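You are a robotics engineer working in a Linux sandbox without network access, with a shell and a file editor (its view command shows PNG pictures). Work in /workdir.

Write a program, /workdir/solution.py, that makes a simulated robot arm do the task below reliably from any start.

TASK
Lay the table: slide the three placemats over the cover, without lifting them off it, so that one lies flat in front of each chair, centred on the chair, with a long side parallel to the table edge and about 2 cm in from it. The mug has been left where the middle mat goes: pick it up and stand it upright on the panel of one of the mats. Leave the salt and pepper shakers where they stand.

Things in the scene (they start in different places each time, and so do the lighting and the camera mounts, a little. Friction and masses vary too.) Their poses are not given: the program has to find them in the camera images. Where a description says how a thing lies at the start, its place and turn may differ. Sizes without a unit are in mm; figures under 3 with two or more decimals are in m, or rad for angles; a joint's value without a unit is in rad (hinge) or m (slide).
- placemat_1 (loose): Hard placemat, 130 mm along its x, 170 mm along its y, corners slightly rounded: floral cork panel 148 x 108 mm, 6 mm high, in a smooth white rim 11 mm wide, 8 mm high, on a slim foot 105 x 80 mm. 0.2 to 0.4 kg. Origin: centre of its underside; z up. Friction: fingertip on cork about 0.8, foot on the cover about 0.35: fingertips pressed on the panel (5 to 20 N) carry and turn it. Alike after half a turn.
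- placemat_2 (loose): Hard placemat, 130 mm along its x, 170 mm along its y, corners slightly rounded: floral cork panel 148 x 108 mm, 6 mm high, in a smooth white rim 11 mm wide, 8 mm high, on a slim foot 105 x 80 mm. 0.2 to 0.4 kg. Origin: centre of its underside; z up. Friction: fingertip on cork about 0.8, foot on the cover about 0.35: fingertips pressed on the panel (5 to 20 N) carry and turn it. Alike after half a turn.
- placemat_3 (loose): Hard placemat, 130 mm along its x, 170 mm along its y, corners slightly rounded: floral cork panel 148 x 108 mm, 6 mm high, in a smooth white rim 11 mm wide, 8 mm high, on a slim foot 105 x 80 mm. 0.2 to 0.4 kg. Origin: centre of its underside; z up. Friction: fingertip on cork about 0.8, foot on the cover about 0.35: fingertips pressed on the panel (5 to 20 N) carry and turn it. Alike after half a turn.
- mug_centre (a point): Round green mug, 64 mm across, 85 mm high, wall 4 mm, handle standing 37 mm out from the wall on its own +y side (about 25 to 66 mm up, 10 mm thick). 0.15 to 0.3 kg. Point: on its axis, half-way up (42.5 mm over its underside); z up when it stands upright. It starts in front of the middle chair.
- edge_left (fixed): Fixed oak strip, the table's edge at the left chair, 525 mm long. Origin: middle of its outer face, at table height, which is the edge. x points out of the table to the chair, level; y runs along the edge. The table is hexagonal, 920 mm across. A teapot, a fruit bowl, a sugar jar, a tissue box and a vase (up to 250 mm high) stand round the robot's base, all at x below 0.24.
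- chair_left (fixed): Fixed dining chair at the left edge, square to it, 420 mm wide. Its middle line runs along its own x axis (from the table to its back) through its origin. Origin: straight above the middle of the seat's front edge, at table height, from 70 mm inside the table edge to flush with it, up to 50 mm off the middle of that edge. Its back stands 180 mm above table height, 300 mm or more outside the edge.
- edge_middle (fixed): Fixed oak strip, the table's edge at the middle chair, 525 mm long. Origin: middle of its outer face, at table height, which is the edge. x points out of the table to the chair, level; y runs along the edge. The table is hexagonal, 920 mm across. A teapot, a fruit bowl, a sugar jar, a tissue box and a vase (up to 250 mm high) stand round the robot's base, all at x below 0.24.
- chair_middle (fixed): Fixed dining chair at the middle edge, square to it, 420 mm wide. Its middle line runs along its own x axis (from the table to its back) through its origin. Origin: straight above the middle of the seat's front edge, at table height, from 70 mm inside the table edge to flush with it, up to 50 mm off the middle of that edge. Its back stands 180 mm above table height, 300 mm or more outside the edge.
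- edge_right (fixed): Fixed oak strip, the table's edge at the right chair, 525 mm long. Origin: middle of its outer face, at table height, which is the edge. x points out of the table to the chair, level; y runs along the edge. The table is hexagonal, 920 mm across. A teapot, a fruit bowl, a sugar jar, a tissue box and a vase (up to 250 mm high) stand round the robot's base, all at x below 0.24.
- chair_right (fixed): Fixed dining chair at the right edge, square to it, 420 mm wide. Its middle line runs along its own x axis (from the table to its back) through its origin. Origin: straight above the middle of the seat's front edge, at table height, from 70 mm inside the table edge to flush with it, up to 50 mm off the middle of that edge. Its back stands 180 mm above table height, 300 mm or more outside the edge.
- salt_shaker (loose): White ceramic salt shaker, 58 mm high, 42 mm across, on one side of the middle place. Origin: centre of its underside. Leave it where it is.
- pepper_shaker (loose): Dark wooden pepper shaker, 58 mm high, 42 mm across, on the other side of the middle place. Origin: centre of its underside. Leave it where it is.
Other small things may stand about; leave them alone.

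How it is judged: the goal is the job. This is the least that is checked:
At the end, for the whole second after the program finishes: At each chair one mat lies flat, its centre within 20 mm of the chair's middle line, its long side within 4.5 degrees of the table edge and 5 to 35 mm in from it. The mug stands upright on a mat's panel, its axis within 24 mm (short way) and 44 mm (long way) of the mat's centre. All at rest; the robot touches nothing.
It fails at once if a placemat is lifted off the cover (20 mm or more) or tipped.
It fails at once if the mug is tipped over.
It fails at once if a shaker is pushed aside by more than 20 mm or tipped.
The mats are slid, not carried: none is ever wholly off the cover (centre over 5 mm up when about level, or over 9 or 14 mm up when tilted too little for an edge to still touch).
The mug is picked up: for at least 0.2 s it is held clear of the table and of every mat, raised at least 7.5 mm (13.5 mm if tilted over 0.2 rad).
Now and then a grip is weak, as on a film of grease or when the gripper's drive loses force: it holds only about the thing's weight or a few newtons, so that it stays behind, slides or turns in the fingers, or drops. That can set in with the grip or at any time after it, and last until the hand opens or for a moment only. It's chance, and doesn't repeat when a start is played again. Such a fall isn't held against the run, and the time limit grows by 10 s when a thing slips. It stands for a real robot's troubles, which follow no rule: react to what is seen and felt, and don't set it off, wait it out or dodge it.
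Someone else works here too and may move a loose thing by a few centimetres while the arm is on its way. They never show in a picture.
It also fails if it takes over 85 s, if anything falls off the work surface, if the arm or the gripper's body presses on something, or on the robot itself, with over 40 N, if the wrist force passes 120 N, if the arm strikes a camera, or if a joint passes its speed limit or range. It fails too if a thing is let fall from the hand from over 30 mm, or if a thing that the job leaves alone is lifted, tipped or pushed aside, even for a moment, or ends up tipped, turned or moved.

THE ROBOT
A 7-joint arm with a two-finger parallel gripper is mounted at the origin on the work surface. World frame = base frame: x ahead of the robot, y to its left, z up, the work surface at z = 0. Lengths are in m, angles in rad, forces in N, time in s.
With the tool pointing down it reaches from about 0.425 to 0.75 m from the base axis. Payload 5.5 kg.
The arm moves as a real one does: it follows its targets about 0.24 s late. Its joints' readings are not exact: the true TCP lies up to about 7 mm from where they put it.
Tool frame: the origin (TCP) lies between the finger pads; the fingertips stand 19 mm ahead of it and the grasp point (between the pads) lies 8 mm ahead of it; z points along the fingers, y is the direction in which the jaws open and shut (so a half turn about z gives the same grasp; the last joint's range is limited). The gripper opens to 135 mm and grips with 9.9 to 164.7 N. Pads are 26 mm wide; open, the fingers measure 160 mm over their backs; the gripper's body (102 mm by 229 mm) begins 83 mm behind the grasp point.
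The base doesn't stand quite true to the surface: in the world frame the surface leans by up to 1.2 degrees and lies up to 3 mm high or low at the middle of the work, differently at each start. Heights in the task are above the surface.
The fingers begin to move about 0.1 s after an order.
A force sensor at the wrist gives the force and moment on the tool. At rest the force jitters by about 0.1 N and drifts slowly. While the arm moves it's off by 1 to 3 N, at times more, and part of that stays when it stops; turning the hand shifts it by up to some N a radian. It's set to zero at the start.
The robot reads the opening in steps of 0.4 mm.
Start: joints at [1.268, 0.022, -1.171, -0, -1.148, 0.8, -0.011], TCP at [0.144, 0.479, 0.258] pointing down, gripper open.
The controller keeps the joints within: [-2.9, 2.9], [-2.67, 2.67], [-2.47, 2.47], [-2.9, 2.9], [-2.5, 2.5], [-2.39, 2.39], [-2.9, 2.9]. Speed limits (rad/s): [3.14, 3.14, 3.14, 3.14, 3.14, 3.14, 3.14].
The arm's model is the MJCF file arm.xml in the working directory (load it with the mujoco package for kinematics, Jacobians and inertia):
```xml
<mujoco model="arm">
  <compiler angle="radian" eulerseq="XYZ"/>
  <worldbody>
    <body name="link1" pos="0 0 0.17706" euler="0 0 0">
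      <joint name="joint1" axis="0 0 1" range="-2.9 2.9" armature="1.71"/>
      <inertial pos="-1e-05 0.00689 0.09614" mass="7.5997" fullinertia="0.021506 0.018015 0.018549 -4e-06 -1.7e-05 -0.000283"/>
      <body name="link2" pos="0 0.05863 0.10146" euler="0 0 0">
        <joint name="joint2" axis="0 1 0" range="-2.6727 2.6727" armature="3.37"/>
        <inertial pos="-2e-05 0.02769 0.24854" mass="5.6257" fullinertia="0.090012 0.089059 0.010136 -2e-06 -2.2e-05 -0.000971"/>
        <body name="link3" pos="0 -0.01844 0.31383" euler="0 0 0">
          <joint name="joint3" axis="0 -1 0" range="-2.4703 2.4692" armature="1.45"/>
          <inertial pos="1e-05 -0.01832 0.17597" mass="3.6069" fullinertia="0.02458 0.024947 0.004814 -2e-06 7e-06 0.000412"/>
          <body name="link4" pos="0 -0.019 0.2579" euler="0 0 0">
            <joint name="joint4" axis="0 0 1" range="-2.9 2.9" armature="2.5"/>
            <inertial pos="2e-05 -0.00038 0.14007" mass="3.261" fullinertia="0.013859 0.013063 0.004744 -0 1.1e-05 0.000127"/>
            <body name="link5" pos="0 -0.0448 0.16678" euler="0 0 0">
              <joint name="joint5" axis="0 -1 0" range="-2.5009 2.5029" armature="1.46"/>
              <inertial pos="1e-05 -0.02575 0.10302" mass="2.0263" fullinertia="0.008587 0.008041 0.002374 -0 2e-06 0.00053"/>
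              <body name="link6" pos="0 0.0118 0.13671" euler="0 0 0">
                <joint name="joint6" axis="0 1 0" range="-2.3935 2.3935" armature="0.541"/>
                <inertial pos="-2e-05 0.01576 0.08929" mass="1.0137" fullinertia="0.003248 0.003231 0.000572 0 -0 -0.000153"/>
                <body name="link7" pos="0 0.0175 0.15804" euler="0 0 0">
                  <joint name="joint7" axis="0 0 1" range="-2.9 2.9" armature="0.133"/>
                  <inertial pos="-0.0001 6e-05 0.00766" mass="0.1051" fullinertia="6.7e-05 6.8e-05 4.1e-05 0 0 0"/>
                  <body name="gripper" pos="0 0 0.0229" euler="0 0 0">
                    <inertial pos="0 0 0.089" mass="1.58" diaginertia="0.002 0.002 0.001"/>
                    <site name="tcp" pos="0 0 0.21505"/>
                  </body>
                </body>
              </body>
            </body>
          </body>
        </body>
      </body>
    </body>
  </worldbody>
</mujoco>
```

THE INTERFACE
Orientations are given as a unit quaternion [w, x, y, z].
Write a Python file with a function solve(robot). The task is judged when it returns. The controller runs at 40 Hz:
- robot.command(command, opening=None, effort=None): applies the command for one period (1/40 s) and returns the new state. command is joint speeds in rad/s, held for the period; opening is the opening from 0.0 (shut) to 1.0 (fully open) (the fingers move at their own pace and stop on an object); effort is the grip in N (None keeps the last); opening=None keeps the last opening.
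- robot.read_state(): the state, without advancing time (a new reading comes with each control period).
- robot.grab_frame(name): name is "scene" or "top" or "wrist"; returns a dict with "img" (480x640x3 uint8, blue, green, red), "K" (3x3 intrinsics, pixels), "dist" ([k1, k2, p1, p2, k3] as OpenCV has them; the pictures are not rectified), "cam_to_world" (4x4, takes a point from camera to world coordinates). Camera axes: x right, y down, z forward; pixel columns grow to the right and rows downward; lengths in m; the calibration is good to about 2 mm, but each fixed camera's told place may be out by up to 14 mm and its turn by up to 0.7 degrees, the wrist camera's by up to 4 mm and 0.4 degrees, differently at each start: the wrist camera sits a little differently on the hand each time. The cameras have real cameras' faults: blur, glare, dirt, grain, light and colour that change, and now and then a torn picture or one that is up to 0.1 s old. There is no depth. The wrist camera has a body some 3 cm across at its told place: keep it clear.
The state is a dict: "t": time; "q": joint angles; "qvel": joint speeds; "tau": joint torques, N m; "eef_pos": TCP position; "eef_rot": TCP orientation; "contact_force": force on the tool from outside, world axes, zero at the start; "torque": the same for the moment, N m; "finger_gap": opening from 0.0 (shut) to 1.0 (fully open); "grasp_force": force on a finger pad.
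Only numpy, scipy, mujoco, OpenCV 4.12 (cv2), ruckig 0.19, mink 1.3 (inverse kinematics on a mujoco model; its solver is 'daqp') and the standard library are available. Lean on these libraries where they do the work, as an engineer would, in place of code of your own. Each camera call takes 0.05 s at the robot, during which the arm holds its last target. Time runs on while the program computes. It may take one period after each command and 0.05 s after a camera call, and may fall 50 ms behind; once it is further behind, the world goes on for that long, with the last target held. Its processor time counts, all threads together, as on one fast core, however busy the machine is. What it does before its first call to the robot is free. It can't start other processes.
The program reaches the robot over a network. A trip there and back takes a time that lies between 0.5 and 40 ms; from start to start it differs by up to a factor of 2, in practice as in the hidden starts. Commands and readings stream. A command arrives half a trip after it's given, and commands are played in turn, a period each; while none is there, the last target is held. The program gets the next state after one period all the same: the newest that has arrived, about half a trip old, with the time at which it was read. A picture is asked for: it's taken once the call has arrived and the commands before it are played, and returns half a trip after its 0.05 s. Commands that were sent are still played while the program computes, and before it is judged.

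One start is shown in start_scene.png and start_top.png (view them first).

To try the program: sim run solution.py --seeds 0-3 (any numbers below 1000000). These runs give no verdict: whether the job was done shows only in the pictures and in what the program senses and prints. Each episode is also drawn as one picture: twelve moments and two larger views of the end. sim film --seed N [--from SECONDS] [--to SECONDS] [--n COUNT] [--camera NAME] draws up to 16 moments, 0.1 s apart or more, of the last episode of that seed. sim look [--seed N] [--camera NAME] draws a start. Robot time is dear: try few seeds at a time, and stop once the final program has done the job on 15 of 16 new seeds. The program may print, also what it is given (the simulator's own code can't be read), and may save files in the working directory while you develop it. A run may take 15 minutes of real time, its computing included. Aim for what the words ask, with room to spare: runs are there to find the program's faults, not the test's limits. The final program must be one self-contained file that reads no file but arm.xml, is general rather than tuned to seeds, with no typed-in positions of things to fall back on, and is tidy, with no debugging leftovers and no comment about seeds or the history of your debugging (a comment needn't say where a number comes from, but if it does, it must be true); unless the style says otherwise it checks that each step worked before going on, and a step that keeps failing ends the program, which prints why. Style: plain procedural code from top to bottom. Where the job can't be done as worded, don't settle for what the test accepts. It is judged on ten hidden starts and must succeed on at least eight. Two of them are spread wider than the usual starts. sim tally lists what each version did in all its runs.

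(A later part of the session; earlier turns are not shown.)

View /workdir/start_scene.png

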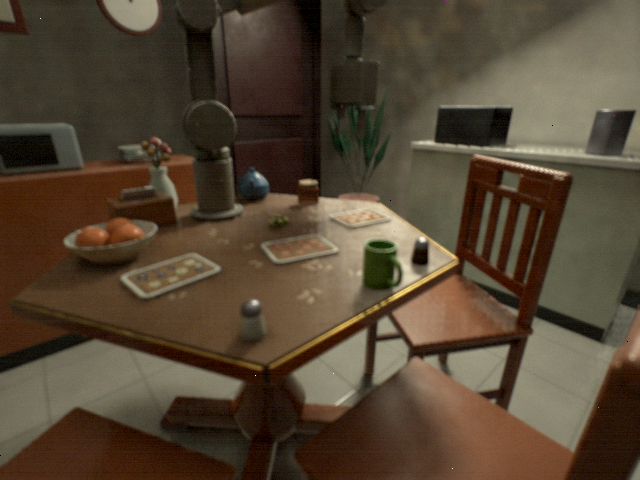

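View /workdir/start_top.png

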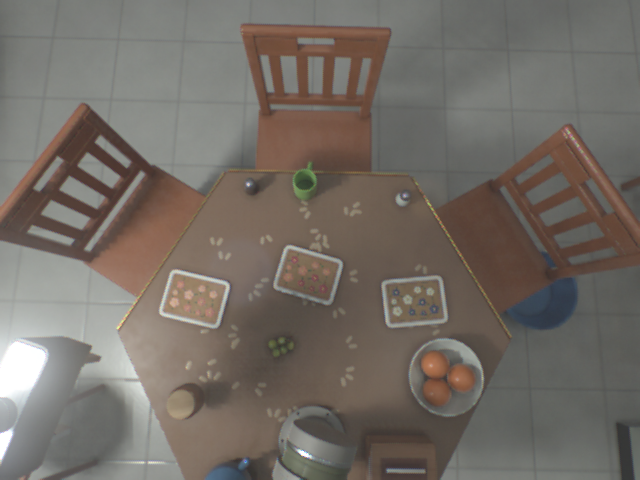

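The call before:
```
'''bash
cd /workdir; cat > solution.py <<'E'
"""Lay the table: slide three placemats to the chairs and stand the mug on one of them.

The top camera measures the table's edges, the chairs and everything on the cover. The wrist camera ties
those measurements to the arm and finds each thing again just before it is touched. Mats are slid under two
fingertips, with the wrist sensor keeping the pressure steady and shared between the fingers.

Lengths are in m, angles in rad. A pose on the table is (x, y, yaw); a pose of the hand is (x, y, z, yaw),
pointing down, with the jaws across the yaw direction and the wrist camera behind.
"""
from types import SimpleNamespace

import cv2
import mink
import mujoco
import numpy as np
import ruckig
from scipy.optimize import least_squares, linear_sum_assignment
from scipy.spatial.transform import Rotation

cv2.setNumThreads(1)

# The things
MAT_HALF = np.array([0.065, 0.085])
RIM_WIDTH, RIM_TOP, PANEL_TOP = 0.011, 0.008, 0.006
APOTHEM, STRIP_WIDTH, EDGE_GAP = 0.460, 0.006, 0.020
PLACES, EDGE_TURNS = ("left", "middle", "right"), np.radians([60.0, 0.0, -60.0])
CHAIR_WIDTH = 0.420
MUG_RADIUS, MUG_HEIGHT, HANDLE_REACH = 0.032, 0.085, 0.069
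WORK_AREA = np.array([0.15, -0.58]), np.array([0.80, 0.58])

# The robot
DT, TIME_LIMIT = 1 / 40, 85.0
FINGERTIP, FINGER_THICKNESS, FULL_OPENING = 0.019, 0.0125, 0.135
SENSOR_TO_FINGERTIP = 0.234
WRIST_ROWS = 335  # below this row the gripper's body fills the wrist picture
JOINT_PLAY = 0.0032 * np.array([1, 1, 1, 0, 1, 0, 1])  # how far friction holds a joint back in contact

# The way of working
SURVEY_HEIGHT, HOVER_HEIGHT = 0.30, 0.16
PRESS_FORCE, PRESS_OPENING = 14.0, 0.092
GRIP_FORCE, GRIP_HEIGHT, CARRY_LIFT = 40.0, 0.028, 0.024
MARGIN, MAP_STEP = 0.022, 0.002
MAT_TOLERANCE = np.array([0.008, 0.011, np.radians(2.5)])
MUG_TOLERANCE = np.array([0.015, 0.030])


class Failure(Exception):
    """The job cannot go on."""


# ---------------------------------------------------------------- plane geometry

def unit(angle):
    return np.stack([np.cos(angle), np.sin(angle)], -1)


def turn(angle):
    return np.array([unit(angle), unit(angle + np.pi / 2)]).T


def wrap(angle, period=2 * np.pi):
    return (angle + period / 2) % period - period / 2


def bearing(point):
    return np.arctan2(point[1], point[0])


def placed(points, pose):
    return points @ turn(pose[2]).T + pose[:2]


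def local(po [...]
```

View /workdir/dev/m.png

```text
0 [ 59.414  -0.843 -60.514] 0.24 0.03 [('slide_mat', 2, 0.05), np.float32(-0.115), ('move_mug', 2, 0.08), ('slide_mat', 1, 0.08), np.float32(-0.021), ('slide_mat', 0, 0.04), np.float32(-0.126)]
1 [ 59.74    0.029 -59.769] 0.21 0.03 [('slide_mat', 2, 0.04), np.float32(-0.037), ('slide_mat', 0, 0.04), np.float32(-0.04), ('move_mug', 2, 0.04), ('slide_mat', 1, 0.03), np.float32(-0.086)]
2 [ 60.471  -0.142 -60.219] 0.21 0.03 [('slide_mat', 2, 0.04), np.float32(-0.066), ('slide_mat', 0, 0.04), np.float32(-0.086), ('move_mug', 2, 0.04), ('slide_mat', 1, 0.04), np.float32(-0.087)]
3 [ 59.343  -0.412 -60.221] 0.2 0.03 [('slide_mat', 2, 0.04), np.float32(-0.107), ('slide_mat', 0, 0.04), np.float32(-0.005), ('move_mug', 2, 0.04), ('slide_mat', 1, 0.04), np.float32(-0.003)]
4 [ 59.295  -1.104 -60.683] 0.21 0.03 [('slide_mat', 2, 0.04), np.float32(-0.121), ('slide_mat', 0, 0.04), np.float32(-0.009), ('move_mug', 2, 0.04), ('slide_mat', 1, 0.04), np.float32(-0.012)]
5 [ 59.877  -0.49  -60.301] 0.22 0.03 [('slide_mat', 2, 0.04), np.float32(-0.041), ('slide_mat', 0, 0.04), np.float32(-0.197), ('move_mug', 2, 0.04), ('slide_mat', 1, 0.03), np.float32(-0.078)]
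6 [ 60.246   0.449 -59.303] 0.22 0.03 [('slide_mat', 2, 0.05), np.float32(-0.063), ('slide_mat', 0, 0.03), np.float32(-0.108), ('move_mug', 2, 0.03), ('slide_mat', 1, 0.03), np.float32(-0.071)]
7 [ 59.76   -0.289 -60.066] 0.2 0.03 [('slide_mat', 2, 0.03), np.float32(-0.034), ('slide_mat', 0, 0.03), np.float32(-0.2), ('move_mug', 2, 0.03), ('slide_mat', 1, 0.03), np.float32(-0.046)]
8 [ 60.751   0.013 -59.954] 0.2 0.03 [('slide_mat', 2, 0.03), np.float32(-0.019), ('slide_mat', 0, 0.03), np.float32(-0.142), ('move_mug', 0, 0.03), ('slide_mat', 1, 0.04), np.float32(-0.06)]
9 [ 59.665  -0.035 -60.028] 0.21 0.03 [('slide_mat', 2, 0.04), np.float32(-0.029), ('slide_mat', 0, 0.04), np.float32(-0.147), ('move_mug', 0, 0.04), ('slide_mat', 1, 0.04), np.float32(-0.019)]
10 [ 60.389   0.278 -59.632] 0.2 0.03 [('slide_mat', 2, 0.04), np.float32(-0.038), ('slide_mat', 0, 0.03), np.float32(-0.218), ('move_mug', 2, 0.04), ('slide_mat', 1, 0.03), np.float32(-0.054)]
11 [ 59.857  -0.016 -60.687] 0.2 0.03 [('slide_mat', 2, 0.04), np.float32(-0.04), ('slide_mat', 0, 0.04), np.float32(-0.177), ('move_mug', 2, 0.04), ('slide_mat', 1, 0.04), np.float32(-0.052)]
12 [ 59.393  -0.62  -60.181] 0.21 0.03 [('slide_mat', 2, 0.03), np.float32(-0.019), ('slide_mat', 0, 0.03), np.float32(-0.185), ('move_mug', 0, 0.03), ('slide_mat', 1, 0.03), np.float32(-0.028)]
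13 [ 59.849  -0.182 -60.092] 0.21 0.03 [('slide_mat', 2, 0.03), np.float32(-0.028), ('slide_mat', 0, 0.03), np.float32(-0.187), ('move_mug', 2, 0.03), ('slide_mat', 1, 0.03), np.float32(-0.075)]
14 [ 60.707   0.757 -59.631] 0.2 0.03 [('slide_mat', 2, 0.03), np.float32(-0.063), ('slide_mat', 0, 0.04), np.float32(-0.027), ('move_mug', 0, 0.03), ('slide_mat', 1, 0.03), np.float32(-0.061)]
15 [ 59.865  -0.237 -59.982] 0.2 0.03 [('slide_mat', 2, 0.03), np.float32(-0.12), ('slide_mat', 0, 0.03), np.float32(-0.042), ('move_mug', 2, 0.03), ('slide_mat', 1, 0.03), np.float32(-0.111)]
```

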